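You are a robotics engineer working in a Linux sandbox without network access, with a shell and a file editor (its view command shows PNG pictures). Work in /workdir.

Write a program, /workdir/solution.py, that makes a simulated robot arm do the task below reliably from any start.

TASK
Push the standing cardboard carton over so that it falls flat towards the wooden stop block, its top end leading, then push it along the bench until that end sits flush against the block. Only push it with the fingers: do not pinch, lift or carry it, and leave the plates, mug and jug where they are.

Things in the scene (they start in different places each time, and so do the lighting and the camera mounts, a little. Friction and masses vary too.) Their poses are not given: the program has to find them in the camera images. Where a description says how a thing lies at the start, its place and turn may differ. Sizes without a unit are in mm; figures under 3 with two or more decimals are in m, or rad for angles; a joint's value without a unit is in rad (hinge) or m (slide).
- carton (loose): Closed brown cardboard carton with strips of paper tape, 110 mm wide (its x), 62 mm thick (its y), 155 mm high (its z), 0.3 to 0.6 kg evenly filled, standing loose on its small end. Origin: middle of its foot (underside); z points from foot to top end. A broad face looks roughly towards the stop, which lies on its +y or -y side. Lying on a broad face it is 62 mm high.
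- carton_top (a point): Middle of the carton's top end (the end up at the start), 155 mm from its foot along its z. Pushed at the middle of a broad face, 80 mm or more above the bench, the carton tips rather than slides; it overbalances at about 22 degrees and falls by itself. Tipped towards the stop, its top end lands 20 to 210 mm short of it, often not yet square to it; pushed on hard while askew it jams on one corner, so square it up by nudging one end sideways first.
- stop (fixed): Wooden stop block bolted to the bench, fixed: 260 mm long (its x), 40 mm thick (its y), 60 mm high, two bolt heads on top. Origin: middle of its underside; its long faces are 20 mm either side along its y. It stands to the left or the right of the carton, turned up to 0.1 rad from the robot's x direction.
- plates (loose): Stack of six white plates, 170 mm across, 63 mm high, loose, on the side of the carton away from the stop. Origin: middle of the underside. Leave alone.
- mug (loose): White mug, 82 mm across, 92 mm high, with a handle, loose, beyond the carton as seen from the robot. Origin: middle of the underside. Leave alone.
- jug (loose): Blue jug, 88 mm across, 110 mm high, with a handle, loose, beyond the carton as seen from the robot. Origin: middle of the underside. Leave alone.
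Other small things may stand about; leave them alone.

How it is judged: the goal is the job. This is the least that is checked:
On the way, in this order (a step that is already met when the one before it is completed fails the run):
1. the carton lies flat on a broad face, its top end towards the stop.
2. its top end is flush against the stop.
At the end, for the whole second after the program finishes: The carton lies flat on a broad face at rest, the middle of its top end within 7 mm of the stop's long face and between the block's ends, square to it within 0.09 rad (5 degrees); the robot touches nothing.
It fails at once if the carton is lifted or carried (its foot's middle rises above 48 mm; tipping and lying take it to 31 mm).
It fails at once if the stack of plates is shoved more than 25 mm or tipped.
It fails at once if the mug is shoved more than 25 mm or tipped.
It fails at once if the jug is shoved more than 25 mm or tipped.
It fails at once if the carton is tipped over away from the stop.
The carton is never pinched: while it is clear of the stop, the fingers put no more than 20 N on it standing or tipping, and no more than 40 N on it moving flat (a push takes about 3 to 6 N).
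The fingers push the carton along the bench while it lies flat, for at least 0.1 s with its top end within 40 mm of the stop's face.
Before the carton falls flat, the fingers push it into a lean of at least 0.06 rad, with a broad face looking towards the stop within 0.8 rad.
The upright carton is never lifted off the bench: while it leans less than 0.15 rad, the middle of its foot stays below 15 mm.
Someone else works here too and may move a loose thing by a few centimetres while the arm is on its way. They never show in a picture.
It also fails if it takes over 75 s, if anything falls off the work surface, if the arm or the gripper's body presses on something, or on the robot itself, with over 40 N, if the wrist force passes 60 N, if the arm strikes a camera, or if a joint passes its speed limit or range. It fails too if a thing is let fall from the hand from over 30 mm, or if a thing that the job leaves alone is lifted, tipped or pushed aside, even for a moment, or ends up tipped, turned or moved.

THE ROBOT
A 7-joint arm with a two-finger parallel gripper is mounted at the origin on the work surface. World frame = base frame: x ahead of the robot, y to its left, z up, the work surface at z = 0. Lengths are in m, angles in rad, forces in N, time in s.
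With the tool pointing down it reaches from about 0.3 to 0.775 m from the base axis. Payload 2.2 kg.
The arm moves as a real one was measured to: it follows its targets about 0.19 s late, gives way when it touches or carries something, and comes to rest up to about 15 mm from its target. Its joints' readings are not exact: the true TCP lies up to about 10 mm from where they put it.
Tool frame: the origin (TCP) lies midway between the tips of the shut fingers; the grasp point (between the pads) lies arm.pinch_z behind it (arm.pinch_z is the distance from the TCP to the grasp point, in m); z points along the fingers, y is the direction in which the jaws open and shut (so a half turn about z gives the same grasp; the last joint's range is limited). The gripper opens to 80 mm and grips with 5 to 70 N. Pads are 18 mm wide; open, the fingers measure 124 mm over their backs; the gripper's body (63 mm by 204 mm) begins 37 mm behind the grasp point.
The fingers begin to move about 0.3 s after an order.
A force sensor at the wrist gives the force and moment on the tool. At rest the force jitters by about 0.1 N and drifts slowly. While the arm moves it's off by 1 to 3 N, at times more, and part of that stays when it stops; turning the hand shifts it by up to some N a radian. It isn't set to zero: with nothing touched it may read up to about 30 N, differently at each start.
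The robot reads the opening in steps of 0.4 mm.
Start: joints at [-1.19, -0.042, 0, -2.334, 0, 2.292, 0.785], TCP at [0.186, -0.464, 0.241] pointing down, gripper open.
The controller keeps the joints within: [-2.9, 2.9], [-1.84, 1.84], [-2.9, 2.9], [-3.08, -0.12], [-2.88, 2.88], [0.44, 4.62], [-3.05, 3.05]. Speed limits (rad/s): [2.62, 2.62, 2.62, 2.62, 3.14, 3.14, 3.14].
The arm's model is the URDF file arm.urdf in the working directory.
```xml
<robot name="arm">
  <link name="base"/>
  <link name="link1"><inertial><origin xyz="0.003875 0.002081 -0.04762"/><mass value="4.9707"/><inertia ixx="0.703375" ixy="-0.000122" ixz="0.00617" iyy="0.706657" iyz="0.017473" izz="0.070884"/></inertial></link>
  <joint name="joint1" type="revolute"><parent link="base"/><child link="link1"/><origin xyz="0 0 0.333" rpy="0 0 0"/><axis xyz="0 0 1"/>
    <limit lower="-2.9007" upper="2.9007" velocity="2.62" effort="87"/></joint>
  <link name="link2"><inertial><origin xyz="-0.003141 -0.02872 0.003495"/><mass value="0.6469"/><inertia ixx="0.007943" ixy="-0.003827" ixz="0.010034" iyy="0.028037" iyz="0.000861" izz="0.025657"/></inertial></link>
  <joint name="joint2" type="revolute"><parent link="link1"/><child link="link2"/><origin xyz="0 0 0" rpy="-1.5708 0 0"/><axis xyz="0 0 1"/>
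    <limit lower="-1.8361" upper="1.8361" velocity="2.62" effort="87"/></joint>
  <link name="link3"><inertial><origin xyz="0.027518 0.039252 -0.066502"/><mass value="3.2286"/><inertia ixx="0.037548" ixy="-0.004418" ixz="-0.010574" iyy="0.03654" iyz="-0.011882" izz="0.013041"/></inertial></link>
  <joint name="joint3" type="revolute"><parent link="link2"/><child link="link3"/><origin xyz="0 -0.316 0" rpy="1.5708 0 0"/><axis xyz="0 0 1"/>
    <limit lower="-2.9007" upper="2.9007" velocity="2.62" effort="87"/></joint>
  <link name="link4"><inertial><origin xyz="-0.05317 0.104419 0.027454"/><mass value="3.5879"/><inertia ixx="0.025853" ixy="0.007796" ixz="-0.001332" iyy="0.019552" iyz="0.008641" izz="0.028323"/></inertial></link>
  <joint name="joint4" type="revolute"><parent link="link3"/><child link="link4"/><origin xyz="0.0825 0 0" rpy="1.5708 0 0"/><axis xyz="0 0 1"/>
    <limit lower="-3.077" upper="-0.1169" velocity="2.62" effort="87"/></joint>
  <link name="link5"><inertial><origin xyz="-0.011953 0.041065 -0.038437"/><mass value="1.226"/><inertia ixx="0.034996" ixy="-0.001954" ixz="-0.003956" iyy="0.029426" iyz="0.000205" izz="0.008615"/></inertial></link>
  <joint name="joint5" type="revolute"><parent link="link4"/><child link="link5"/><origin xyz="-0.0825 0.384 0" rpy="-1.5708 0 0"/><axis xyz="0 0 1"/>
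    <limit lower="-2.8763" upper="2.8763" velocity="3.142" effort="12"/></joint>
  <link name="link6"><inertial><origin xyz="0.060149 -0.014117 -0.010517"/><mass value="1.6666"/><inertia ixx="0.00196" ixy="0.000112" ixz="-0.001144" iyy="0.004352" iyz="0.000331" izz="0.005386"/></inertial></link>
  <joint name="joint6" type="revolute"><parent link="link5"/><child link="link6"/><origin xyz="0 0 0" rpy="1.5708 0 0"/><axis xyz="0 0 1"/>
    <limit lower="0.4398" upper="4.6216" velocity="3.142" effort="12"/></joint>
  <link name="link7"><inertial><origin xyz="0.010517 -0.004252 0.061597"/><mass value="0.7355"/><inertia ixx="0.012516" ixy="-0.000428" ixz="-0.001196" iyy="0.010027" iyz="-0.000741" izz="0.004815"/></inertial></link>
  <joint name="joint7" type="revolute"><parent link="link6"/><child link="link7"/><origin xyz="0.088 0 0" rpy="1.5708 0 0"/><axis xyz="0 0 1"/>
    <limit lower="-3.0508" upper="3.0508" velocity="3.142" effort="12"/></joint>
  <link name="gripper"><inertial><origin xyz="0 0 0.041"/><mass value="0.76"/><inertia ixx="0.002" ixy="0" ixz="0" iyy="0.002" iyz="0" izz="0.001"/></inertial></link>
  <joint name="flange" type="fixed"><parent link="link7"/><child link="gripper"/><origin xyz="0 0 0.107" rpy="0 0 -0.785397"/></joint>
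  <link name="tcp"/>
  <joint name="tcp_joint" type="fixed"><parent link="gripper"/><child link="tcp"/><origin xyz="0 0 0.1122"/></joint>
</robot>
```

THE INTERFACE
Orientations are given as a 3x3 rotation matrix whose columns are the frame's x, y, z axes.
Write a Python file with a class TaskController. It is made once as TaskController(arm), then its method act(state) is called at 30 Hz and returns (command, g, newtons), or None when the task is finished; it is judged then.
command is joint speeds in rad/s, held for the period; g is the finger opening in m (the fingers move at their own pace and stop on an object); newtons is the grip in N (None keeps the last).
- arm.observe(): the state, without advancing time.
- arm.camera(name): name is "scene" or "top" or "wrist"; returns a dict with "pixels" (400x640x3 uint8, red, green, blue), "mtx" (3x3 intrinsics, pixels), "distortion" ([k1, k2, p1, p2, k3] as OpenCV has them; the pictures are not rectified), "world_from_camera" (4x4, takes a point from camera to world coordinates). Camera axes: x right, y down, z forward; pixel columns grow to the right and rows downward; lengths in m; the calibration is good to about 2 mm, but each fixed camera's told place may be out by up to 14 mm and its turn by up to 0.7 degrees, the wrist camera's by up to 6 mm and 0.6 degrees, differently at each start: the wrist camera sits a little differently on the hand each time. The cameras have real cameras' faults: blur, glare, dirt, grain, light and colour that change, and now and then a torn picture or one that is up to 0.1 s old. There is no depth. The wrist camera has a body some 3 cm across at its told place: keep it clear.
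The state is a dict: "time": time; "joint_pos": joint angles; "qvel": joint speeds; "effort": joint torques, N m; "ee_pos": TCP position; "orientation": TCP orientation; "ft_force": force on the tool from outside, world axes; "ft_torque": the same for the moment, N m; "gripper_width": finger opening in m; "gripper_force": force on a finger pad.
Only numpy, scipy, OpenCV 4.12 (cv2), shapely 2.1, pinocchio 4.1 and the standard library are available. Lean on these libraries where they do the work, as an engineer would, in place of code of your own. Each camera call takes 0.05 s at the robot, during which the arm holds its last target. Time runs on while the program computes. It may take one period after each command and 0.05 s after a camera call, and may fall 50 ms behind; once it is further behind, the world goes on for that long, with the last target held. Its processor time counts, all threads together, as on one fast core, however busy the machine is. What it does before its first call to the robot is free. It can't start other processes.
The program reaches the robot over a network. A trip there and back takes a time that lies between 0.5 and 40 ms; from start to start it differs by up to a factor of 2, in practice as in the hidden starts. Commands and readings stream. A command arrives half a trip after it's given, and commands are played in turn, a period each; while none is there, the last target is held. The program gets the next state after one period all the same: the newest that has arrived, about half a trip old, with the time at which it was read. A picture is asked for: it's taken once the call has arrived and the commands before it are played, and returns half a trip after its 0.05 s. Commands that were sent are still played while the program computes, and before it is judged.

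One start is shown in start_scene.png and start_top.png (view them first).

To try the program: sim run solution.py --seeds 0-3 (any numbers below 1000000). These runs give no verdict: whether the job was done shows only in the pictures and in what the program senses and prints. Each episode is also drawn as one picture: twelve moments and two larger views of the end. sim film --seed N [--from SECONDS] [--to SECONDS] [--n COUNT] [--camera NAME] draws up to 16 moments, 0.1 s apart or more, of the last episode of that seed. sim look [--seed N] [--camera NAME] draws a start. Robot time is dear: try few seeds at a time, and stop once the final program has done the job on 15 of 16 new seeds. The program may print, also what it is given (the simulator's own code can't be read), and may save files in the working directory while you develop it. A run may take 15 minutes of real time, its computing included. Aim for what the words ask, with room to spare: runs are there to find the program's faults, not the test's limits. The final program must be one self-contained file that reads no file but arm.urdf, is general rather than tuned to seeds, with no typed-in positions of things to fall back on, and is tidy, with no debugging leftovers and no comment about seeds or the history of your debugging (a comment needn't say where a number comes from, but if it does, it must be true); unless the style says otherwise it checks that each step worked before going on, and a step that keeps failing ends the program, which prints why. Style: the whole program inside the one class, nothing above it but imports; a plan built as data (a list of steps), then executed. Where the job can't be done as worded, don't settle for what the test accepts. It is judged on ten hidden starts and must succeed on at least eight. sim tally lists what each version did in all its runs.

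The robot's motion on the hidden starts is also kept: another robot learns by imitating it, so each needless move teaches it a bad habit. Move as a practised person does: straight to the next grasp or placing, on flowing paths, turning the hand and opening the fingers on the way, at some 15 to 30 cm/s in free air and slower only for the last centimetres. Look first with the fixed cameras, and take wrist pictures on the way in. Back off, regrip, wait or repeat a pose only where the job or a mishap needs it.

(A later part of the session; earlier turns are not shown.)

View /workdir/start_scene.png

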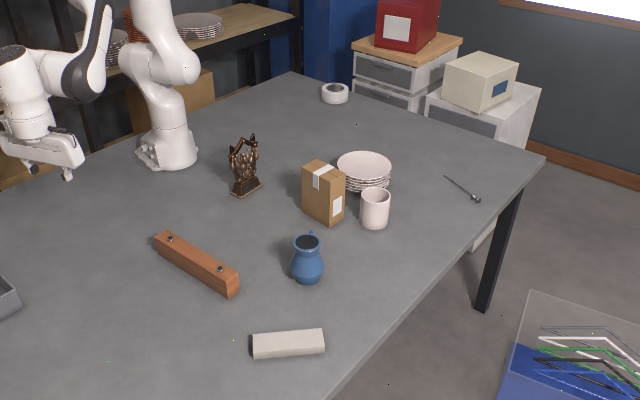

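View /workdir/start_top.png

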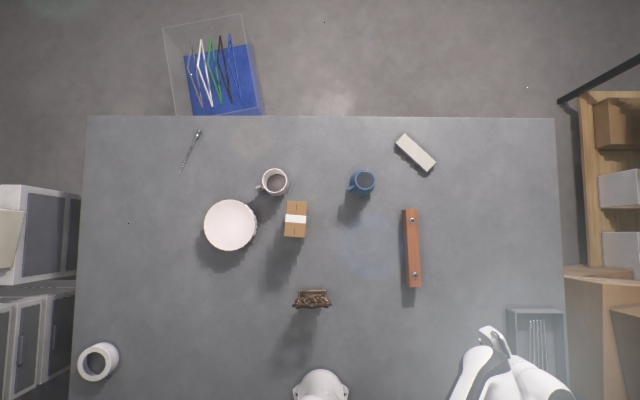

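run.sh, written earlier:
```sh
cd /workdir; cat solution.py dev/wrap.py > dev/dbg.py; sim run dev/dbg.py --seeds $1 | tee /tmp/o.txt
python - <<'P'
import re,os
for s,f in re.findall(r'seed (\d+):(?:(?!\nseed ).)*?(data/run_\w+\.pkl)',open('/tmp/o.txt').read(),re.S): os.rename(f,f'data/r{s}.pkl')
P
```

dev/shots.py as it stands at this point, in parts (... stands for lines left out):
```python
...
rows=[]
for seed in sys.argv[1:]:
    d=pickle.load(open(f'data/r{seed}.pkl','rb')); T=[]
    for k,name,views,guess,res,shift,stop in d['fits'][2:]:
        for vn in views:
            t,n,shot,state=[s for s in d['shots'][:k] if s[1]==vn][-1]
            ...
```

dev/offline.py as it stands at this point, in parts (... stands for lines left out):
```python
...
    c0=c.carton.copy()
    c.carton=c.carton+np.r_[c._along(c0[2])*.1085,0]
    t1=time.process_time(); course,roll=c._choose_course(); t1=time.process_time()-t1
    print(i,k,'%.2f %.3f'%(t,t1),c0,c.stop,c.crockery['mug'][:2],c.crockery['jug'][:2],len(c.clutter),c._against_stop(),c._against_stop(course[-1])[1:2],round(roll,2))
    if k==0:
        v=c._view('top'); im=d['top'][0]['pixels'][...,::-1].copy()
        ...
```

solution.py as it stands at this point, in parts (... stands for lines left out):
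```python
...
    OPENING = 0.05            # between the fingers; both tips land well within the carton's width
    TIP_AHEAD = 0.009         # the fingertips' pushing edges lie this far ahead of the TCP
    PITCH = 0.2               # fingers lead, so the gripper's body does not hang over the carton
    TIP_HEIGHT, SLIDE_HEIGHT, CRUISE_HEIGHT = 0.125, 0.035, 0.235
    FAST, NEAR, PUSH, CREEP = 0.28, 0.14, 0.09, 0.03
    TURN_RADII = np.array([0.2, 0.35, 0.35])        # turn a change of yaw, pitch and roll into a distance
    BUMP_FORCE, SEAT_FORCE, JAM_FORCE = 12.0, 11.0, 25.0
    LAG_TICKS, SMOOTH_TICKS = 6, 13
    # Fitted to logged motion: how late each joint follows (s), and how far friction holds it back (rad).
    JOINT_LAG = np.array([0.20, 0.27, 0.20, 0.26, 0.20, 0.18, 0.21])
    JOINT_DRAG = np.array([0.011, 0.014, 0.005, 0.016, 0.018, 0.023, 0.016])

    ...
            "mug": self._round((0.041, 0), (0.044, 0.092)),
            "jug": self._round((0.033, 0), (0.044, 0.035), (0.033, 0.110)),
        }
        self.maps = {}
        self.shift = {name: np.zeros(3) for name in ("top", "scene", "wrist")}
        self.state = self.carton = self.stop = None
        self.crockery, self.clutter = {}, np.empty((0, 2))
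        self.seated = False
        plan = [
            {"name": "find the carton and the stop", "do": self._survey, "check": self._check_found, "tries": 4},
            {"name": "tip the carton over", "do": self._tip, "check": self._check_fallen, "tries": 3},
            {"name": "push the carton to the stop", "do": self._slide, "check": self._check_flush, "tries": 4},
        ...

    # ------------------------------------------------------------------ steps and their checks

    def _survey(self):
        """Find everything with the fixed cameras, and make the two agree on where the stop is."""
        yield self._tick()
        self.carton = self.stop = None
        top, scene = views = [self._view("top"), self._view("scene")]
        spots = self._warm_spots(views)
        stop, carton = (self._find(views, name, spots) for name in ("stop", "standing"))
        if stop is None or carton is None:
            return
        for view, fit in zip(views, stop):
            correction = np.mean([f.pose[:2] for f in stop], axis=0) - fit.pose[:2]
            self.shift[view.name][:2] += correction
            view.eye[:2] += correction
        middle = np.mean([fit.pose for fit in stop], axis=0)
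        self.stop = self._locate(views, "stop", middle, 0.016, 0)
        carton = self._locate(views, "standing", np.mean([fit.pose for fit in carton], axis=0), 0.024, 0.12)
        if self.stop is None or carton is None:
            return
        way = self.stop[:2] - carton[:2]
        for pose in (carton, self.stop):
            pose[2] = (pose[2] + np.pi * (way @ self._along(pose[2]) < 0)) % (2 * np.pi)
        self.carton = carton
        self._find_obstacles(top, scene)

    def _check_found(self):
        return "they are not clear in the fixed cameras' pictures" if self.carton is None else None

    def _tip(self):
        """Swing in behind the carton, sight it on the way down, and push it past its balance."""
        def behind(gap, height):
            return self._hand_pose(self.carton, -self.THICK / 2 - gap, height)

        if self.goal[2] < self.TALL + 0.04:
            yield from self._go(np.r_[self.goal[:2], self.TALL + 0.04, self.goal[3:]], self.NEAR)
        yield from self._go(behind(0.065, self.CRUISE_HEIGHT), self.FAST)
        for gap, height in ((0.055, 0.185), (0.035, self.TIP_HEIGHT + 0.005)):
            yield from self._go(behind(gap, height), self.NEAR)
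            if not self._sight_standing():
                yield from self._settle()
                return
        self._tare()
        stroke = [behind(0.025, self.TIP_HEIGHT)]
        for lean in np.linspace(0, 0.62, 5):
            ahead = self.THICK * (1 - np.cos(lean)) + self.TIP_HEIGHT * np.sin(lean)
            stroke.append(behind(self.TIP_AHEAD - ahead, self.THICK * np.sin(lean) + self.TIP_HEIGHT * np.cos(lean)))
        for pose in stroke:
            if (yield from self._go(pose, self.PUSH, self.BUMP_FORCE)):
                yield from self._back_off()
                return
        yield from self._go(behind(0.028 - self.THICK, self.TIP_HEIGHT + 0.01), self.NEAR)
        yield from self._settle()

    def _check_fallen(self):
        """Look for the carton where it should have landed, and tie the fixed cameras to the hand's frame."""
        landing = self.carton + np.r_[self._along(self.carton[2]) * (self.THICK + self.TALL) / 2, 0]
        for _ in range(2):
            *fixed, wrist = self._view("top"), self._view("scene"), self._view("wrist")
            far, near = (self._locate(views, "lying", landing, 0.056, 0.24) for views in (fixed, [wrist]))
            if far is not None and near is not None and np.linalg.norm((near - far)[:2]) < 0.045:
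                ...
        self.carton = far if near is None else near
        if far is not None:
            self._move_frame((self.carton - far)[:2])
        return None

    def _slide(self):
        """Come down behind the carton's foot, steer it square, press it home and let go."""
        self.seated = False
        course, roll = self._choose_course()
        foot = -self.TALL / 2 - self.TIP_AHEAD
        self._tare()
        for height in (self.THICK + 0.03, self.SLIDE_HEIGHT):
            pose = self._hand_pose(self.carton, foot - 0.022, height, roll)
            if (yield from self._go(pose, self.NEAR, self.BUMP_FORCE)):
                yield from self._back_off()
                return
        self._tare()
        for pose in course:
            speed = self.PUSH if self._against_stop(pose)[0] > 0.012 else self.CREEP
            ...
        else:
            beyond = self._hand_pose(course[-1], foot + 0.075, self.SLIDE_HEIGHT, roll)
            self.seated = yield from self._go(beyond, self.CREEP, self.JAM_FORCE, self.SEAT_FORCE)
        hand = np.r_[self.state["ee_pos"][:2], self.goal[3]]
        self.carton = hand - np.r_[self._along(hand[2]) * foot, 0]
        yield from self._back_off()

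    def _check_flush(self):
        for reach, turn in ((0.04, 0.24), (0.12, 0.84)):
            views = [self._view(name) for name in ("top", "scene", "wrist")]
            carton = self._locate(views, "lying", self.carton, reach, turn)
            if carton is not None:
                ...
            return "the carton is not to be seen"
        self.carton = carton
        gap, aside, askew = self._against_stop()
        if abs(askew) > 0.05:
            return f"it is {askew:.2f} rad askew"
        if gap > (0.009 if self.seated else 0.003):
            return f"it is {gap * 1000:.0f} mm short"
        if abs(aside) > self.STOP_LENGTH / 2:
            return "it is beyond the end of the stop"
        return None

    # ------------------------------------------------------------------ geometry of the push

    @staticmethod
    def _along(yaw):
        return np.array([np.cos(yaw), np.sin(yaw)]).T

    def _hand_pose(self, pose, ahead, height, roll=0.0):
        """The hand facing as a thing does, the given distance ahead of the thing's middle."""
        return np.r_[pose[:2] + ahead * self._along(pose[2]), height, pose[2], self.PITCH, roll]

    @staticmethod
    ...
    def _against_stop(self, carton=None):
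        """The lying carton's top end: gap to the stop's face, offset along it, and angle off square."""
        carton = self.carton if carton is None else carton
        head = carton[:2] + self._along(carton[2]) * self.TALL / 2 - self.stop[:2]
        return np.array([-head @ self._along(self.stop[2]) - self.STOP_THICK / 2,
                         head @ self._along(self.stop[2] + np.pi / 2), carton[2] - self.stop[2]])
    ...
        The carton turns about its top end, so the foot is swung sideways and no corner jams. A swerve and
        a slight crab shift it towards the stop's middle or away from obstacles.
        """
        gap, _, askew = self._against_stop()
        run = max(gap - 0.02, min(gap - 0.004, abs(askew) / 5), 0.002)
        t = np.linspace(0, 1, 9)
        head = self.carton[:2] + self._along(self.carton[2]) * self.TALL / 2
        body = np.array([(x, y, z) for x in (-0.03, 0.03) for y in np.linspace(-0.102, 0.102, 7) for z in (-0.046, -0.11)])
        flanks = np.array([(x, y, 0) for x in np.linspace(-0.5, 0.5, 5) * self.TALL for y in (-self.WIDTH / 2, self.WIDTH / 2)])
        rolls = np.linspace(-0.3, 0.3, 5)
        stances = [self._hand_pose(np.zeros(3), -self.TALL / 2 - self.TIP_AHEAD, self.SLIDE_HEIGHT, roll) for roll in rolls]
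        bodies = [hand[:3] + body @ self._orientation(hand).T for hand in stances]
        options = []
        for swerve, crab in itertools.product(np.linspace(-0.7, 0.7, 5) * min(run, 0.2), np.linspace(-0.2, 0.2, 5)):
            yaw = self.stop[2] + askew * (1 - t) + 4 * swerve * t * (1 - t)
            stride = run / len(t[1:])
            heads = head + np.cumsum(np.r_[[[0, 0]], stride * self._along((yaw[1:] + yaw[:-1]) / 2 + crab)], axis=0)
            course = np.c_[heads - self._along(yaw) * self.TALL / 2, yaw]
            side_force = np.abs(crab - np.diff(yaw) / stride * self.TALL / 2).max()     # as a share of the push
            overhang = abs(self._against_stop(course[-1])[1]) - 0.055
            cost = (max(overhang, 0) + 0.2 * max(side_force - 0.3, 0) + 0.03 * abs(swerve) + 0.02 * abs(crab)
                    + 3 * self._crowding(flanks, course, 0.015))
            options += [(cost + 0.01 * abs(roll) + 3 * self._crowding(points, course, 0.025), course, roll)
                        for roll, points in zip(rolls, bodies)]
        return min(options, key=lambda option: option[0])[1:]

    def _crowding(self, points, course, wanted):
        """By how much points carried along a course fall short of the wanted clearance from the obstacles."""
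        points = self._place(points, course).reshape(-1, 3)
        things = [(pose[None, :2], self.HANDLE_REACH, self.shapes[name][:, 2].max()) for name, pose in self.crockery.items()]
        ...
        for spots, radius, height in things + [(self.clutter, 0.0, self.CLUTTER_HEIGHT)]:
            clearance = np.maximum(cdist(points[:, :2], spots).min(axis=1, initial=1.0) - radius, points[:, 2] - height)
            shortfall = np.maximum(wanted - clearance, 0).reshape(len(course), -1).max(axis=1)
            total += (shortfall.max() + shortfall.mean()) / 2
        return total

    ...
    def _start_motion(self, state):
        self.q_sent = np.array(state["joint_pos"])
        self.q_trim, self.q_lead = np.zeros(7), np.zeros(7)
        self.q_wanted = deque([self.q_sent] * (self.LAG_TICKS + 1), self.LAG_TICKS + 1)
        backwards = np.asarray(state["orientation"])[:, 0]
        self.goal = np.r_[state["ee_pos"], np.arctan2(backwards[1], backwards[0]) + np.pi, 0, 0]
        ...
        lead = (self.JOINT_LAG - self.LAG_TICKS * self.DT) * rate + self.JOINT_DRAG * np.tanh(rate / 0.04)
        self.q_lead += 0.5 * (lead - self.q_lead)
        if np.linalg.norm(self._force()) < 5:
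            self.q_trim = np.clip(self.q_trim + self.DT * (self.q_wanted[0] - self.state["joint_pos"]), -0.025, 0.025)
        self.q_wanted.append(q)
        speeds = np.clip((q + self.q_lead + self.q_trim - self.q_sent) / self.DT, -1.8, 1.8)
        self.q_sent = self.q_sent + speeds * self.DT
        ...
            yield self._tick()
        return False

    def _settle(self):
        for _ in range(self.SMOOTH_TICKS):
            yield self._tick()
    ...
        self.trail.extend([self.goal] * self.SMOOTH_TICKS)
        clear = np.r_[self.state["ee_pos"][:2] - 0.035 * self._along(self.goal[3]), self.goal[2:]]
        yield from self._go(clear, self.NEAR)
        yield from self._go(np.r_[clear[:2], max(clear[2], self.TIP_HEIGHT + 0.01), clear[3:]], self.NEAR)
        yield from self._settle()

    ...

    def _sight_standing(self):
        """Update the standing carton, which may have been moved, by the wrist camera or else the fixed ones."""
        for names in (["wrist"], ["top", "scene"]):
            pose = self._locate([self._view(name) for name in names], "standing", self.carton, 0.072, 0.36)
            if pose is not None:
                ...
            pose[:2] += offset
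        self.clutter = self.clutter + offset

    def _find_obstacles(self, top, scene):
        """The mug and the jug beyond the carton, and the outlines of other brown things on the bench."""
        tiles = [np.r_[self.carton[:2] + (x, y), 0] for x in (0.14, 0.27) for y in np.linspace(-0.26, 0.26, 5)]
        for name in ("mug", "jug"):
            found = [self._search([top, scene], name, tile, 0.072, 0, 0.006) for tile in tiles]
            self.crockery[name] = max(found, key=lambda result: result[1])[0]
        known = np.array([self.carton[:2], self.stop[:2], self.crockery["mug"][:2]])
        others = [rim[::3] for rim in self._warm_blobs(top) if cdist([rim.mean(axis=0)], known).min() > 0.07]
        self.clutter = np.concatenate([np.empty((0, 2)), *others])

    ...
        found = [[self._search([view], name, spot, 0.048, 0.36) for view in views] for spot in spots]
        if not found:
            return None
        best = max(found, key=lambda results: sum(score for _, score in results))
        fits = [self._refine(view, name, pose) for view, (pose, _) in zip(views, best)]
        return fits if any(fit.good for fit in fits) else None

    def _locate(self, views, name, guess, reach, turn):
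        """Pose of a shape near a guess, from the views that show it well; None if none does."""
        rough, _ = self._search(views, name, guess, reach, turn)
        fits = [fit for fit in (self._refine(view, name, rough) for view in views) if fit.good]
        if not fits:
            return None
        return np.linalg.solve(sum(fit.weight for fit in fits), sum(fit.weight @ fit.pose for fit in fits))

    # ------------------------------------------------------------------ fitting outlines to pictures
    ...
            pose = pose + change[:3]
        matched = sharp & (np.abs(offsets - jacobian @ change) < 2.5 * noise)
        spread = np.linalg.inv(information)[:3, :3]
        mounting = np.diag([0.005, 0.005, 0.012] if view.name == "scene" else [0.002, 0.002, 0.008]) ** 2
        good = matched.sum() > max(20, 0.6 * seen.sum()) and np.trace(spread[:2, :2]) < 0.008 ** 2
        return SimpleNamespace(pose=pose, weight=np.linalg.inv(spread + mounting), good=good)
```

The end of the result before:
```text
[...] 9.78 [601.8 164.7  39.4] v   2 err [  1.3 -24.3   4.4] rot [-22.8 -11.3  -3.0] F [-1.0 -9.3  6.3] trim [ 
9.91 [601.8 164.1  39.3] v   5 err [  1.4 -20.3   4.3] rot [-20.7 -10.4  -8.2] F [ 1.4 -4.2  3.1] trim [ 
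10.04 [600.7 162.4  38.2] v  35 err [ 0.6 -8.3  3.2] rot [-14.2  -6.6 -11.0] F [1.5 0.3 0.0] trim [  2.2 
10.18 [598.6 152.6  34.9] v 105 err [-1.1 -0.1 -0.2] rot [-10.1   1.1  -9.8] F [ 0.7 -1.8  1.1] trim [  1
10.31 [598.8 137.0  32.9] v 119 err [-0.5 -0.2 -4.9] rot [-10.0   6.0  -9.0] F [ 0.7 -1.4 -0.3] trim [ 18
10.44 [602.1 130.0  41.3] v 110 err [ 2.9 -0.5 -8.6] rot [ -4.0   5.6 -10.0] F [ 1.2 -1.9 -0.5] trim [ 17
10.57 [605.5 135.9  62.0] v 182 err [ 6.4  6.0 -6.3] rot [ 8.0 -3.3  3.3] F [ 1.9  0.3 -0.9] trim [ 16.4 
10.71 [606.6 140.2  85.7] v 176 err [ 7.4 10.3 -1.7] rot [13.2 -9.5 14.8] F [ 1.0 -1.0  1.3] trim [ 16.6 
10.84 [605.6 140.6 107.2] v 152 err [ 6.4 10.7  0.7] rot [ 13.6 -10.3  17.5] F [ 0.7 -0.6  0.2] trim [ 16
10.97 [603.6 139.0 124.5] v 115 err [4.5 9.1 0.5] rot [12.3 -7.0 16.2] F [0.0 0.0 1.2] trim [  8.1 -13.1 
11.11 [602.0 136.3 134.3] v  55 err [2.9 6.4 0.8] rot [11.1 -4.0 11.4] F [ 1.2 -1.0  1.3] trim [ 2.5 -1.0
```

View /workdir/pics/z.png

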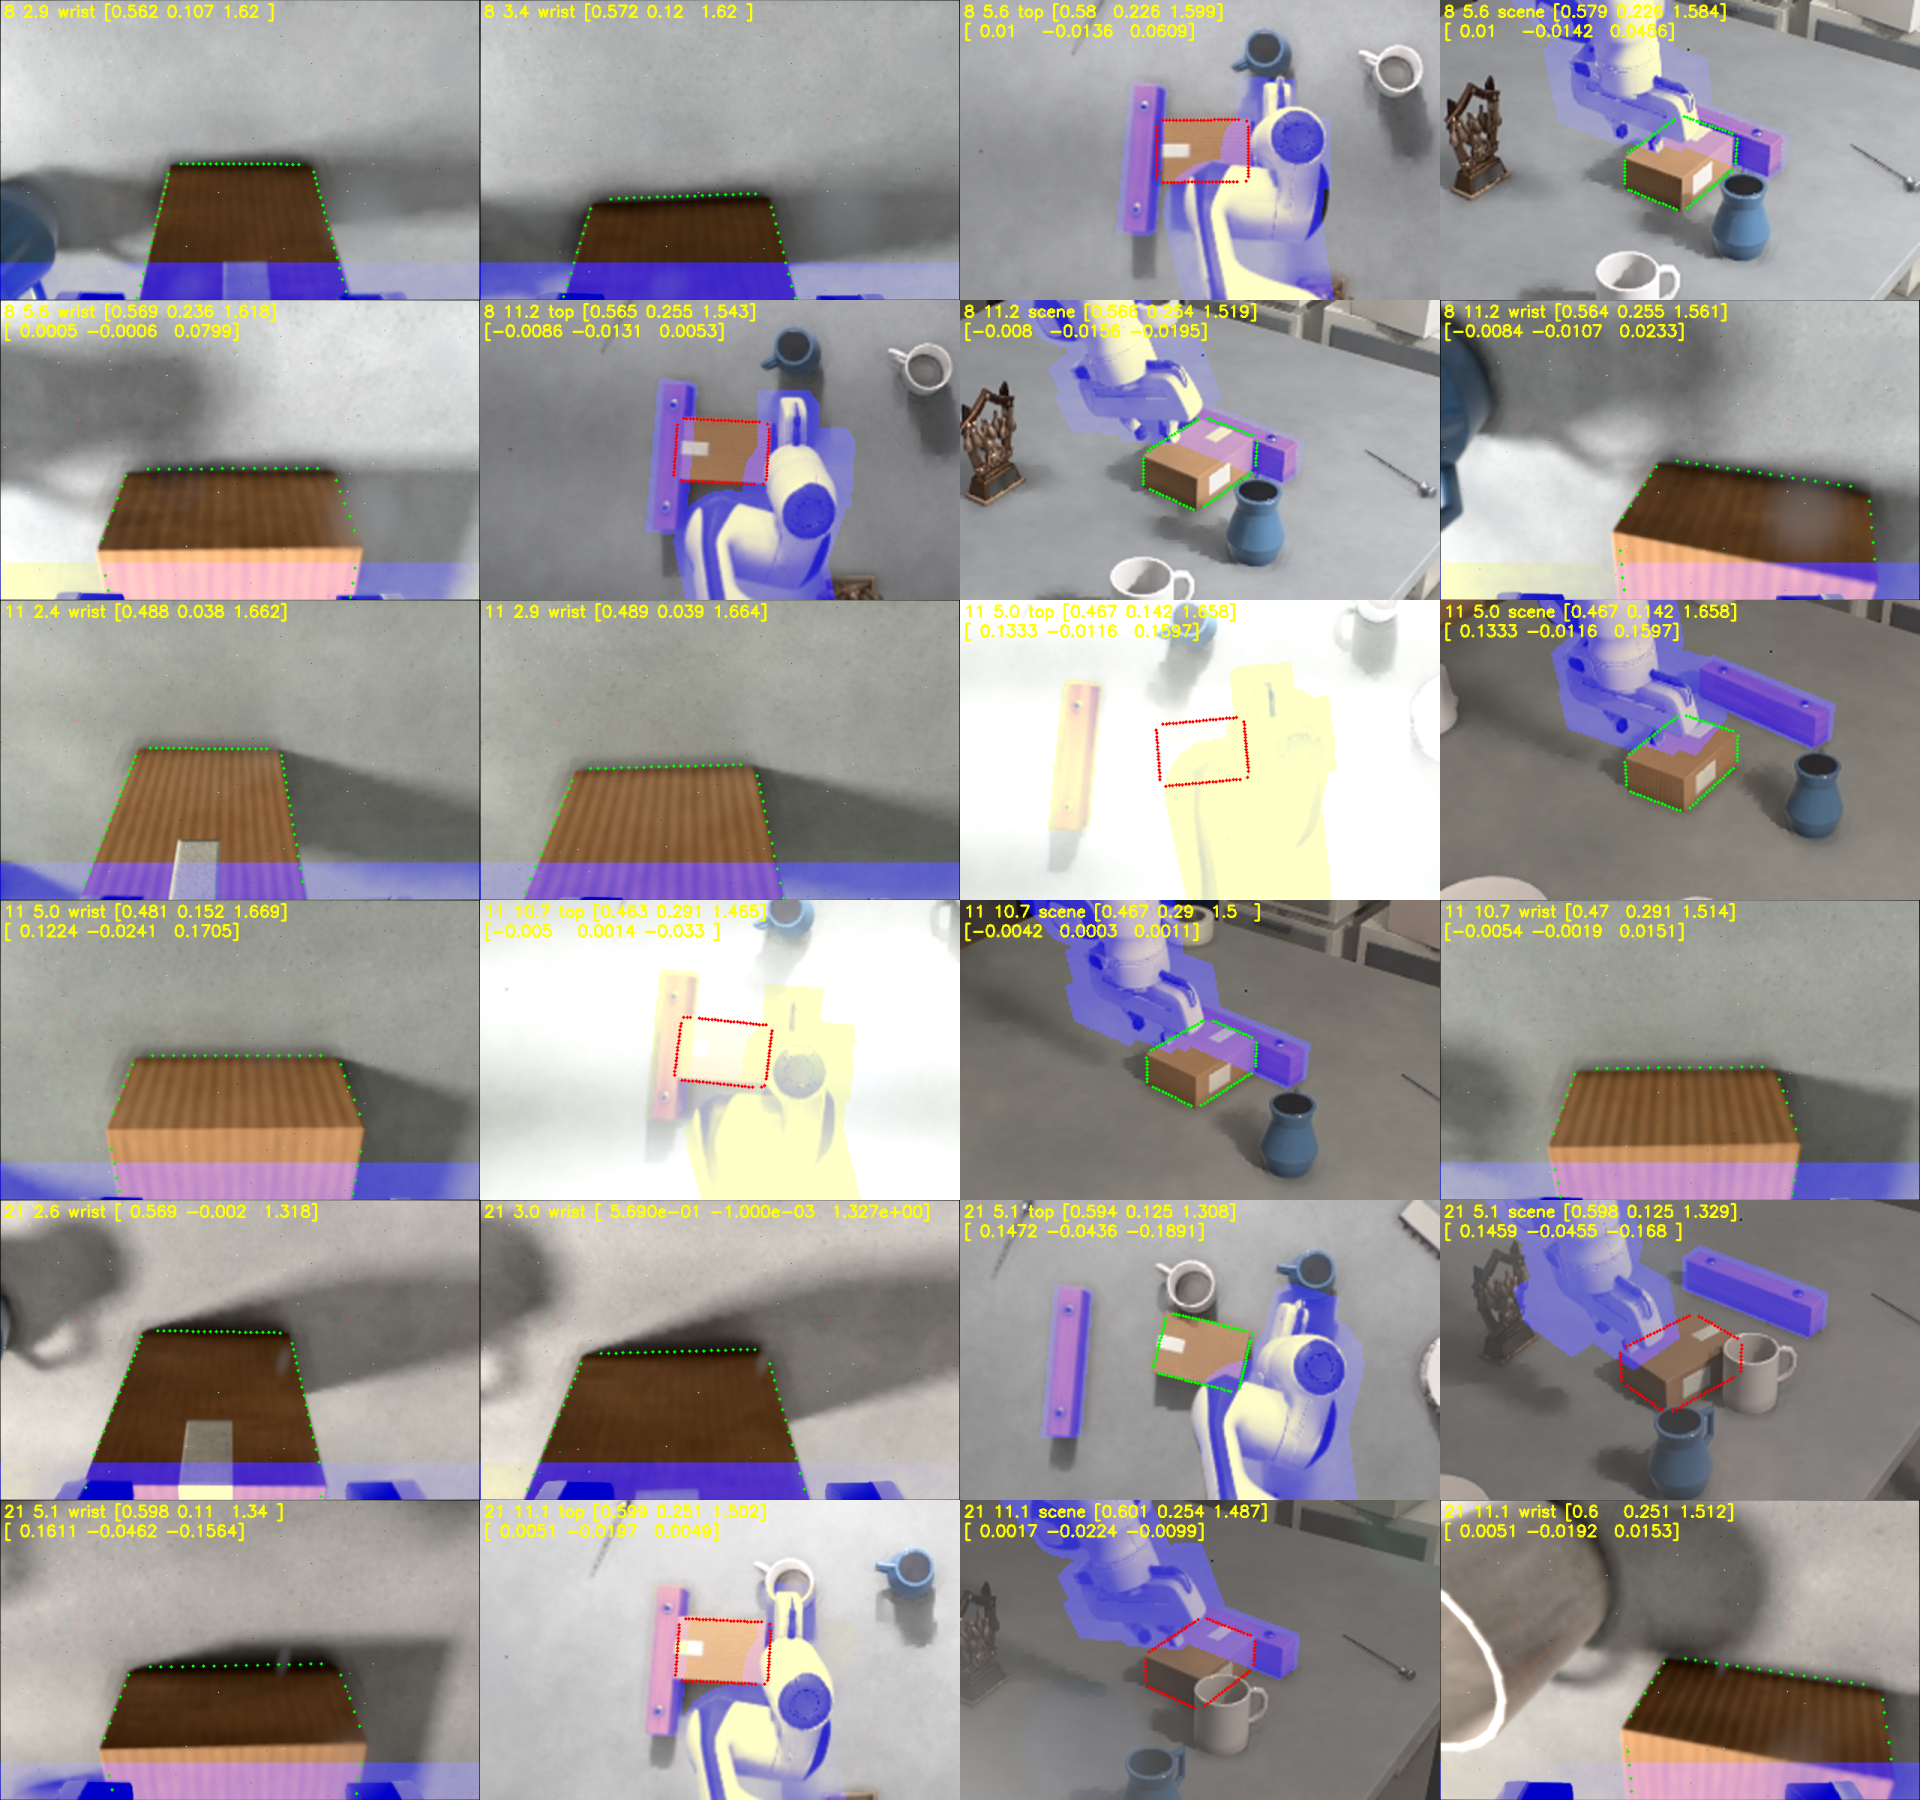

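```bash
cd /workdir; python - <<'E'
s=open('solution.py').read()
def rep(a,b):
    global s
    assert s.count(a)==1,a
    s=s.replace(a,b)
def between(a,b,new):
    global s
    i=s.index(a); j=s.index(b,i); s=s[:i]+new+s[j:]
rep("0.125, 0.035, 0.235","0.118, 0.035, 0.235")
rep("    FAST, NEAR, PUSH, CREEP = 0.28, 0.14, 0.09, 0.03","    LOOK_HEIGHT = 0.135       # from here the wrist camera sees the whole foot of the lying carton\n    FAST, NEAR, PUSH, CREEP = 0.28, 0.16, 0.10, 0.03")
rep("[0.20, 0.27, 0.20, 0.26, 0.20, 0.18, 0.21]","[0.20, 0.25, 0.20, 0.24, 0.20, 0.19, 0.21]")
rep("# Fitted to logged motion: how late","# Roughly how late")
rep('''        self.maps = {}
''','''        self.fixed = ["top", "scene"]
        self.maps = {}
''')
rep('"check": self._check_found, "tries": 4','"check": self._check_found, "tries": 3')
between("    def _survey(self):","    def _check_found",'''    def _survey(self):
        """Find everything with the fixed cameras that show it, and make them agree on where the carton is."""
        yield self._tick()
        for _ in range(3):
            views = [self._view(name) for name in self.fixed]
            spots = self._warm_spots(views)
            sightings = zip(views, self._find(views, "standing", spots), self._find(views, "stop", spots))
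            sightings = [(view, carton, stop) for view, carton, stop in sightings if carton.good and stop.good]
            if len(sightings) == len(views):
                break
        if not sightings:
            return
        views, cartons, stops = zip(*sightings)
        self.fixed = [view.name for view in views]
        middle = np.mean([fit.pose[:2] for fit in cartons], axis=0)
        for view, carton, stop in sightings:
            correction = middle - carton.pose[:2]
            for place in (self.shift[view.name], view.eye, carton.pose, stop.pose):
                place[:2] += correction
        self.carton, self.stop = self._fuse(cartons), self._fuse(stops)
        way = self.stop[:2] - self.carton[:2]
        for pose in (self.carton, self.stop):
            pose[2] = (pose[2] + np.pi * (way @ self._along(pose[2]) < 0)) % (2 * np.pi)
        self._find_obstacles(views)

''')
between("    def _tip(self):","    def _check_fallen",'''    def _tip(self):
        """Swing in behind the carton, sight it on the way down, and push it past its balance."""
        def behind(gap, height):
            span = np.array([self._ahead(self.carton, distance) for distance in (-0.08, -0.02, 0.04)])
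            _, roll = self._choose_roll(span, self.TIP_HEIGHT)
            return self._hand_pose(self.carton, -self.THICK / 2 - gap, height, roll)

        if self.goal[2] < self.TALL + 0.04:
            yield from self._go(np.r_[self.goal[:2], self.TALL + 0.04, self.goal[3:]], self.NEAR)
        yield from self._go(behind(0.065, self.CRUISE_HEIGHT), self.FAST)
        self._tare()
        for legs in ([(0.055, 0.18)], [(0.045, self.TIP_HEIGHT + 0.005), (0.025, self.TIP_HEIGHT)]):
            bumped = yield from self._follow([behind(*leg) for leg in legs], self.NEAR, self.BUMP_FORCE)
            if bumped or not self._sight_standing():
                yield from self._back_off()
                return
        arc = [behind(self.TIP_AHEAD - self.THICK * (1 - np.cos(lean)) - self.TIP_HEIGHT * np.sin(lean),
                      self.THICK * np.sin(lean) + self.TIP_HEIGHT * np.cos(lean)) for lean in np.linspace(0, 0.62, 5)]
        if (yield from self._follow(arc, self.PUSH, self.BUMP_FORCE)):
            yield from self._back_off()
            return
        yield from self._go(behind(0.028 - self.THICK, self.LOOK_HEIGHT), self.NEAR)
        yield from self._settle()

''')
rep("self.carton + np.r_[self._along(self.carton[2]) * (self.THICK + self.TALL) / 2, 0]","self._ahead(self.carton, (self.THICK + self.TALL) / 2)")
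rep('''*fixed, wrist = self._view("top"), self._view("scene"), self._view("wrist")''','''*fixed, wrist = (self._view(name) for name in self.fixed + ["wrist"])''')
rep('''for name in ("top", "scene", "wrist")]''','''for name in self.fixed + ["wrist"]]''')
rep('''(["wrist"], ["top", "scene"])''','''(["wrist"], self.fixed)''')
rep('''        for height in (self.THICK + 0.03, self.SLIDE_HEIGHT):
            pose = self._hand_pose(self.carton, foot - 0.022, height, roll)
            if (yield from self._go(pose, self.NEAR, self.BUMP_FORCE)):
                yield from self._back_off()
                return
''','''        descent = [self._hand_pose(self.carton, foot - 0.025, z, roll) for z in (self.THICK + 0.025, self.SLIDE_HEIGHT)]
        if (yield from self._follow(descent, self.NEAR, self.BUMP_FORCE)):
            yield from self._back_off()
            return
''')
rep('''        hand = np.r_[self.state["ee_pos"][:2], self.goal[3]]
        self.carton = hand - np.r_[self._along(hand[2]) * foot, 0]
''','''        self.carton = self._ahead(np.r_[self.state["ee_pos"][:2], self.goal[3]], -foot)
''')
rep("abs(askew) > 0.05","abs(askew) > 0.06")
rep("(0.009 if self.seated","(0.010 if self.seated")
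rep('''    def _hand_pose(self''','''    def _ahead(self, pose, distance):
        return pose + np.r_[distance * self._along(pose[2]), 0]

    def _hand_pose(self''')
rep("np.r_[pose[:2] + ahead * self._along(pose[2]), height","np.r_[self._ahead(pose, ahead)[:2], height")
rep("carton[:2] + self._along(carton[2]) * self.TALL / 2 - self.stop[:2]","self._ahead(carton, self.TALL / 2)[:2] - self.stop[:2]")
between("        gap, _, askew = self._against_stop()\n        run","    def _crowding",'''        gap, _, askew = self._against_stop()
        run = max(gap - 0.02, min(gap - 0.004, abs(askew) / 5), 0.002)
        t, step = np.linspace(0, 1, 9, retstep=True)
        stride = run * step
        head = self._ahead(self.carton, self.TALL / 2)[:2]
        options = []
        for swerve, crab in itertools.product(np.linspace(-0.7, 0.7, 5) * min(run, 0.2), np.linspace(-0.2, 0.2, 5)):
            yaw = self.stop[2] + askew * (1 - t) + 4 * swerve * t * (1 - t)
            heads = head + np.cumsum(np.r_[[[0, 0]], stride * self._along((yaw[1:] + yaw[:-1]) / 2 + crab)], axis=0)
            course = np.c_[heads - self._along(yaw) * self.TALL / 2, yaw]
            fingers = np.c_[heads - self._along(yaw) * (self.TALL + self.TIP_AHEAD), yaw]
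            side_force = np.abs(crab - np.diff(yaw) / stride * self.TALL / 2).max()     # as a share of the push
            off_middle = abs(self._against_stop(course[-1])[1])
            cost, roll = self._choose_roll(fingers, self.SLIDE_HEIGHT)
            cost += self._crowding(self.flanks, course, 0.015) + max(off_middle - 0.055, 0)
            cost += 0.2 * max(side_force - 0.3, 0) + 0.03 * abs(swerve) + 0.02 * abs(crab)
            options.append((cost, course, roll))
        return min(options, key=lambda option: option[0])[1:]

    def _choose_roll(self, course, height):
        """Cost and roll that best keep the gripper's long body off the obstacles as the TCP follows a course."""
        return min((0.01 * abs(roll) + self._crowding(body + [0, 0, height], course, 0.025), roll)
                   for roll, body in self.rolled_bodies.items())

''')
rep('''"""By how much points carried along a course fall short of the wanted clearance from the obstacles."""''','''"""Cost of points carried along a course falling short of the wanted clearance from the obstacles."""''')
rep("total += (shortfall.max() + shortfall.mean()) / 2","total += 1.5 * (shortfall.max() + shortfall.mean())")
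rep('''        self.fixed = ["top"''','''        self.flanks = np.array(list(itertools.product(
            np.linspace(-0.5, 0.5, 5) * self.TALL, (-self.WIDTH / 2, self.WIDTH / 2), [0])))
        body = np.array(list(itertools.product((-0.03, 0.03), np.linspace(-0.102, 0.102, 7), (-0.046, -0.11))))
        self.rolled_bodies = {roll: body @ self._orientation(self._hand_pose(np.zeros(3), 0, 0, roll)).T
                              for roll in np.linspace(-0.3, 0.3, 5)}
        self.fixed = ["top"''')
rep("deque([self.q_sent] * (self.LAG_TICKS + 1), self.LAG_TICKS + 1)","deque([self.q_sent] * (self.LAG_TICKS + 3), self.LAG_TICKS + 3)")
rep('''            self.q_trim = np.clip(self.q_trim + self.DT * (self.q_wanted[0] - self.state["joint_pos"]), -0.025, 0.025)
''','''            # Trim out only such error as no lag within two periods of the usual one explains.
            due, now = np.array(self.q_wanted)[:5], self.state["joint_pos"]
            error = np.clip(now, due.min(axis=0), due.max(axis=0)) - now
            self.q_trim = np.clip(self.q_trim + 1.5 * self.DT * error, -0.025, 0.025)
''')
rep('''    def _settle(self):''','''    def _follow(self, poses, speed, max_force):
        for pose in poses:
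            if (yield from self._go(pose, speed, max_force)):
                return True
        return False

    def _settle(self):''')
rep("max(clear[2], self.TIP_HEIGHT + 0.01)","max(clear[2], self.LOOK_HEIGHT)")
rep("def _find_obstacles(self, top, scene):","def _find_obstacles(self, views):")
rep("self._search([top, scene], name, tile","self._search(views, name, tile")
rep("self._warm_blobs(top) if","self._warm_blobs(views[0]) if")
rep('''            return None
        best = max(found, key=lambda results: sum(score for _, score in results))
        fits = [self._refine(view, name, pose) for view, (pose, _) in zip(views, best)]
        return fits if any(fit.good for fit in fits) else None
''','''            return []
        best = max(found, key=lambda results: sum(score for _, score in results))
        return [self._refine(view, name, pose) for view, (pose, _) in zip(views, best)]
''')
rep('''        if not fits:
            return None
        return np.linalg''','''        return self._fuse(fits) if fits else None

    @staticmethod
    def _fuse(fits):
        return np.linalg''')
rep("[0.005, 0.005, 0.012]","[0.007, 0.007, 0.012]")
open('solution.py','w').write(s)
for f in ('dev/shots.py',):
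    t=open(f).read().replace("d['fits'][2:]","d['fits']"); open(f,'w').write(t)
t=open('dev/offline.py').read().replace("print(i,k,'%.2f","print(i,k,c.fixed,'%.2f"); open('dev/offline.py','w').write(t)
E
OMP_NUM_THREADS=1 python dev/offline.py | cut -c1-190 | awk '$2==0 || !/top.*scene/'; bash dev/run.sh 8,21,14,26,100-103 | grep -v -e drawn -e printed
```

```text
0 0 ['top', 'scene'] 0.57 0.034 [ 0.548 -0.032  4.556] [ 0.514 -0.331  4.753] [ 0.752 -0.126] [0.718 0.134] 30 [ 0.095  0.01  -0.197] [0.002] 0.0
1 0 ['top', 'scene'] 0.49 0.039 [0.543 0.026 4.661] [ 0.597 -0.375  4.697] [0.747 0.126] [ 0.747 -0.168] 30 [ 0.194 -0.067 -0.035] [-0.053] 0.0
2 0 ['top', 'scene'] 0.55 0.034 [0.526 0.012 4.476] [ 0.481 -0.377  4.623] [ 0.748 -0.124] [0.784 0.118] 31 [ 0.187 -0.017 -0.146] [-0.029] 0.0
3 0 ['top', 'scene'] 0.54 0.033 [ 0.52  -0.003  4.617] [ 0.583 -0.411  4.647] [0.766 0.169] [ 0.76  -0.127] 30 [ 0.197 -0.095 -0.03 ] [-0.056] 0.0
4 0 ['top', 'scene'] 0.44 0.031 [0.547 0.065 4.628] [ 0.51  -0.342  4.644] [ 0.775 -0.065] [0.741 0.083] 30 [ 0.202  0.006 -0.016] [0.005] 0.0
5 0 ['top', 'scene'] 0.45 0.032 [0.519 0.075 1.74 ] [0.456 0.371 1.472] [0.741 0.129] [ 0.729 -0.079] 30 [ 0.088 -0.043  0.268] [-0.034] 0.0
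6 0 ['top', 'scene'] 0.52 0.034 [ 0.544 -0.065  1.609] [0.521 0.358 1.545] [ 0.744 -0.101] [0.726 0.165] 31 [ 0.216 -0.022  0.064] [-0.016] 0.0
7 0 ['top', 'scene'] 0.55 0.030 [0.537 0.098 4.785] [ 0.556 -0.352  4.776] [ 0.759 -0.144] [0.725 0.134] 30 [0.245 0.01  0.01 ] [0.012] 0.0
8 0 ['top', 'scene'] 0.52 0.038 [0.575 0.093 1.613] [0.564 0.338 1.537] [ 0.727 -0.113] [0.757 0.123] 31 [ 0.039 -0.004  0.075] [-0.006] -0.15
9 0 ['scene'] 0.70 0.032 [ 0.57  -0.002  1.813] [0.488 0.389 1.665] [ 0.71  -0.084] [0.734 0.146] 63 [ 0.193 -0.017  0.148] [-0.004] 0.0
10 0 ['top', 'scene'] 0.44 0.035 [ 0.543 -0.046  4.595] [ 0.516 -0.295  4.777] [ 0.731 -0.094] [0.737 0.132] 30 [ 0.045  0.01  -0.182] [0.01] 0.0
11 0 ['top', 'scene'] 0.42 0.036 [0.476 0.029 1.651] [0.46  0.375 1.498] [ 0.752 -0.183] [0.698 0.165] 0 [ 0.14  -0.013  0.152] [-0.004] 0.0
12 0 ['top', 'scene'] 0.45 0.028 [0.556 0.085 4.658] [ 0.539 -0.302  4.631] [ 0.768 -0.175] [0.738 0.103] 30 [ 0.181 -0.01   0.027] [-0.007] 0.15
13 0 ['top', 'scene'] 0.43 0.024 [0.509 0.051 4.847] [ 0.525 -0.359  4.616] [ 0.709 -0.073] [0.755 0.163] 0 [ 0.205 -0.013  0.231] [-0.029] 0.0
14 0 ['top', 'scene'] 0.52 0.038 [ 0.492 -0.043  1.753] [0.496 0.319 1.623] [0.774 0.169] [ 0.72  -0.091] 28 [0.157 0.048 0.13 ] [0.052] 0.0
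15 0 ['top', 'scene'] 0.60 0.032 [0.54  0.082 1.67 ] [0.527 0.369 1.536] [ 0.774 -0.202] [0.716 0.124] 29 [0.082 0.002 0.135] [0.006] -0.15
16 0 ['top', 'scene'] 0.49 0.028 [0.53  0.024 4.688] [ 0.535 -0.332  4.778] [ 0.77  -0.076] [0.706 0.148] 30 [ 0.151  0.002 -0.09 ] [-0.004] 0.0
17 0 ['top', 'scene'] 0.46 0.032 [ 0.54  -0.064  1.416] [0.561 0.34  1.592] [ 0.768 -0.088] [0.75  0.084] 31 [ 0.2   -0.002 -0.176] [-0.] -0.15
18 0 ['top', 'scene'] 0.44 0.025 [0.502 0.012 1.432] [0.592 0.371 1.58 ] [ 0.736 -0.106] [0.748 0.154] 0 [ 0.154  0.066 -0.148] [0.056] 0.0
18 1 ['scene'] 0.57 0.038 [0.509 0.01  1.449] [0.601 0.371 1.576] [ 0.743 -0.102] [0.755 0.152] 78 [ 0.156  0.069 -0.127] [0.057] 0.0
19 0 ['top', 'scene'] 0.44 0.030 [ 0.53  -0.005  1.524] [0.58  0.408 1.581] [0.776 0.179] [ 0.718 -0.069] 30 [ 0.207  0.044 -0.058] [0.039] 0.0
20 0 ['top', 'scene'] 0.48 0.031 [ 0.571 -0.06   1.469] [0.554 0.348 1.672] [ 0.717 -0.214] [0.769 0.088] 30 [ 0.206 -0.013 -0.203] [0.005] 0.0
21 0 ['top', 'scene'] 0.50 0.031 [0.566 0.013 1.315] [0.585 0.369 1.496] [0.712 0.143] [ 0.736 -0.081] 31 [ 0.153 -0.042 -0.182] [-0.027] -0.3
22 0 ['top', 'scene'] 0.46 0.027 [0.516 0.013 1.698] [0.568 0.402 1.627] [0.692 0.089] [ 0.762 -0.135] 27 [0.179 0.087 0.071] [0.055] -0.15
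23 0 ['top', 'scene'] 0.46 0.031 [0.503 0.071 4.695] [ 0.586 -0.333  4.647] [ 0.719 -0.119] [0.737 0.107] 30 [ 0.192 -0.1    0.048] [-0.055] 0.3
24 0 ['top', 'scene'] 0.40 0.036 [0.554 0.022 4.628] [ 0.548 -0.337  4.636] [ 0.706 -0.072] [0.712 0.092] 31 [ 0.152 -0.023 -0.008] [-0.033] 0.3
25 0 ['top', 'scene'] 0.48 0.037 [ 0.473 -0.065  4.582] [ 0.566 -0.416  4.774] [ 0.767 -0.183] [0.767 0.135] 0 [ 0.153 -0.107 -0.193] [-0.085] 0.0
26 0 ['top', 'scene'] 0.51 0.029 [0.49  0.004 1.562] [0.566 0.337 1.496] [0.724 0.122] [ 0.748 -0.114] 29 [0.132 0.064 0.066] [0.056] 0.0
27 0 ['top', 'scene'] 0.44 0.044 [ 0.622 -0.034  4.715] [ 0.517 -0.299  4.655] [ 0.804 -0.134] [0.72  0.114] 30 [0.065 0.101 0.059] [0.093] 0.15
seed 8: ran (11.32 s, 0.18 s of it while the program computed)
  peaks (forces smoothed over 0.04 s; joint_speed as a share of its limit): {'wrist_N': 12.33, 'joint_speed': 0.26}; upsets: ['carton was moved 16 mm at 3.3 s']
    2.83 standing ['wrist'] [0.562 0.107 1.618] [-0.013  0.013  0.004]
    3.43 standing ['wrist'] [0.573 0.12  1.62 ] [0.011 0.013 0.002]
    5.27 lying ['top', 'scene'] [0.579 0.221 1.603] [ 0.012 -0.007 -0.017]
    5.27 lying ['wrist'] [0.568 0.236 1.638] [0.001 0.008 0.018]
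      course [ 0.019 -0.011  0.1  ] -> [ 0.004 -0.013  0.   ] roll -0.3 {'mug': array([ 0.715, -0.097]), 'jug': array([0.745, 0.133])}
    8.22   back off True [  0.021 -11.131   3.816] by hand [ 0.004 -0.021 -0.   ]
    9.69 lying ['top', 'scene', 'wrist'] [0.568 0.254 1.546] [-0.002  0.003  0.007]
    Done: gap 0.8 mm, -18 mm off the stop's middle, 0.007 rad off square.
    data/run_2a0d9a.pkl
seed 21: ran (12.38 s, 0.17 s of it while the program computed)
  peaks (forces smoothed over 0.04 s; joint_speed as a share of its limit): {'wrist_N': 14.3, 'joint_speed': 0.27}
    2.52 standing ['wrist'] [ 0.569 -0.002  1.325] [ 0.002 -0.015  0.01 ]
    3.08 standing ['wrist'] [ 0.569 -0.001  1.328] [0.001 0.001 0.003]
    4.78 lying ['top', 'scene'] [0.596 0.125 1.306] [ 0.001  0.02  -0.022]
    4.78 lying ['wrist'] [0.598 0.111 1.342] [0.003 0.006 0.014]
      course [ 0.146 -0.042 -0.155] -> [ 0.021 -0.026  0.   ] roll -0.3 {'mug': array([0.714, 0.129]), 'jug': array([ 0.738, -0.095])}
    9.31   back off True [  0.039 -11.585   5.703] by hand [ 0.004 -0.03  -0.   ]
    10.78 lying ['top', 'scene', 'wrist'] [0.605 0.25  1.511] [-0.004 -0.001  0.014]
    Done: gap 5.3 mm, -25 mm off the stop's middle, 0.014 rad off square.
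    data/run_a59ae7.pkl
seed 14: ran (11.61 s, 0.17 s of it while the program computed)
  peaks (forces smoothed over 0.04 s; joint_speed as a share of its limit): {'wrist_N': 13.68, 'joint_speed': 0.2}
    2.29 standing ['wrist'] [ 0.5   -0.058  1.755] [ 0.008 -0.015  0.004]
    2.85 standing ['wrist'] [ 0.5   -0.057  1.756] [0.    0.001 0.002]
    4.55 lying ['top', 'scene'] [0.47  0.07  1.749] [-0.01   0.02  -0.007]
    4.55 lying ['wrist'] [0.481 0.055 1.763] [0.001 0.006 0.007]
      course [0.151 0.049 0.143] -> [0.02  0.045 0.   ] roll 0.0 {'mug': array([0.79 , 0.161]), 'jug': array([ 0.73 , -0.105])}
    8.57   back off True [ -1.615 -11.507   3.717] by hand [ 0.001  0.045 -0.   ]
    10.00 lying ['top', 'scene', 'wrist'] [0.464 0.206 1.633] [-0.004  0.003  0.013]
    Done: gap -1.7 mm, 49 mm off the stop's middle, 0.013 rad off square.
    data/run_b60568.pkl
seed 26: ran (11.31 s, 0.23 s of it while the program computed)
  peaks (forces smoothed over 0.04 s; joint_speed as a share of its limit): {'wrist_N': 14.72, 'joint_speed': 0.23}
    2.42 standing ['wrist'] [ 0.503 -0.001  1.581] [ 0.013 -0.004  0.019]
    2.98 standing ['wrist'] [ 0.503 -0.     1.585] [0.    0.    0.004]
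    4.67 lying ['top', 'scene'] [0.49  0.116 1.569] [-0.011  0.007 -0.017]
    4.67 lying ['wrist'] [0.503 0.114 1.591] [0.002 0.005 0.005]
      course [0.129 0.067 0.095] -> [0.021 0.05  0.   ] roll 0.0 {'mug': array([0.737, 0.119]), 'jug': array([ 0.761, -0.117])}
    8.28   back off True [ -2.338 -11.225   6.552] by hand [0.006 0.049 0.   ]
    9.71 lying ['top', 'scene', 'wrist'] [0.524 0.241 1.504] [0.001 0.005 0.008]
    Done: gap -0.0 mm, 49 mm off the stop's middle, 0.008 rad off square.
    data/run_56f57e.pkl
seed 100: ran (12.11 s, 0.19 s of it while the program computed)
  peaks (forces smoothed over 0.04 s; joint_speed as a share of its limit): {'wrist_N': 12.3, 'joint_speed': 0.29}
    2.32 standing ['wrist'] [ 0.51  -0.01   1.247] [0.005 0.004 0.014]
    2.88 standing ['wrist'] [ 0.511 -0.009  1.227] [ 0.001  0.001 -0.02 ]
    4.58 lying ['top', 'scene'] [0.542 0.095 1.23 ] [-0.005  0.001  0.003]
    4.58 lying ['wrist'] [0.55  0.1   1.238] [0.002 0.007 0.011]
      course [ 0.171  0.046 -0.409] -> [0.022 0.03  0.   ] roll -0.15 {'mug': array([0.777, 0.14 ]), 'jug': array([ 0.719, -0.12 ])}
    9.03   back off True [  3.149 -10.925   2.866] by hand [0.004 0.025 0.   ]
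    10.49 lying ['top', 'scene', 'wrist'] [0.585 0.268 1.646] [-0.004  0.005 -0.001]
    Done: gap -0.9 mm, 29 mm off the stop's middle, -0.001 rad off square.
    data/run_319421.pkl
seed 101: ran (13.56 s, 0.24 s of it while the program computed)
  peaks (forces smoothed over 0.04 s; joint_speed as a share of its limit): {'wrist_N': 12.89, 'joint_speed': 0.26}
    3.20 standing ['wrist'] [0.568 0.032 4.987] [ 0.009 -0.007  0.012]
    3.77 standing ['wrist'] [0.568 0.034 4.988] [0.    0.002 0.   ]
    5.43 lying ['top', 'scene'] [ 0.589 -0.079  4.927] [-0.008 -0.009 -0.061]
    5.43 lying ['wrist'] [ 0.598 -0.086  4.936] [ 0.001 -0.015 -0.052]
      course [0.198 0.061 0.25 ] -> [0.021 0.048 0.   ] roll 0.3 {'mug': array([ 0.763, -0.11 ]), 'jug': array([0.751, 0.162])}
    10.46   back off True [-1.514 11.216  4.601] by hand [ 0.004  0.049 -0.   ]
    11.93 lying ['top', 'scene', 'wrist'] [ 0.597 -0.282  4.688] [-0.003 -0.005  0.002]
    Done: gap -0.8 mm, 46 mm off the stop's middle, 0.002 rad off square.
    data/run_6de625.pkl
seed 102: ran (11.98 s, 0.21 s of it while the program computed)
  peaks (forces smoothed over 0.04 s; joint_speed as a share of its limit): {'wrist_N': 14.91, 'joint_speed': 0.22}; upsets: ['carton was moved 26 mm at 2.3 s']
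    2.86 standing ['wrist'] [ 0.46  -0.035  4.577] [-0.014 -0.006  0.004]
    3.42 standing ['wrist'] [ 0.46  -0.034  4.571] [-0.     0.001 -0.006]
    5.12 lying ['top', 'scene'] [ 0.43  -0.133  4.531] [-0.014  0.008 -0.04 ]
    5.12 lying ['wrist'] [ 0.44  -0.146  4.531] [-0.004 -0.004 -0.04 ]
      course [ 0.135 -0.149 -0.196] -> [ 0.022 -0.131  0.   ] roll 0.0 {'mug': array([0.778, 0.118]), 'jug': array([ 0.736, -0.066])}
    8.94   back off True [-2.972 11.293  6.805] by hand [ 0.001 -0.129  0.   ]
    10.38 lying ['top', 'scene', 'wrist'] [ 0.449 -0.28   4.732] [ 0.002 -0.001  0.005]
    Done: gap -0.2 mm, -126 mm off the stop's middle, 0.005 rad off square.
    data/run_c6cf56.pkl
seed 103: ran (12.5 s, 0.27 s of it while the program computed)
  peaks (forces smoothed over 0.04 s; joint_speed as a share of its limit): {'wrist_N': 13.43, 'joint_speed': 0.28}; upsets: ['carton was moved 18 mm at 2.2 s']
    2.23 standing ['wrist'] [ 0.489 -0.097  1.394] [-0.005 -0.017  0.005]
    2.79 standing ['wrist'] [ 0.49  -0.096  1.396] [0.001 0.    0.002]
    4.49 lying ['top', 'scene'] [0.514 0.011 1.39 ] [ 0.005  0.001 -0.005]
    4.49 lying ['wrist'] [0.512 0.014 1.401] [0.002 0.004 0.005]
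      course [ 0.238 -0.013 -0.205] -> [ 0.02  -0.013  0.   ] roll -0.15 {'mug': array([0.707, 0.135]), 'jug': array([ 0.737, -0.141])}
    9.42   back off True [ -0.278 -11.048   3.705] by hand [ 0.003 -0.015  0.   ]
    10.88 lying ['top', 'scene', 'wrist'] [0.523 0.251 1.607] [0.002 0.003 0.001]
    Done: gap 0.6 mm, -17 mm off the stop's middle, 0.001 rad off square.
    data/run_68fe7b.pkl
8 run
```

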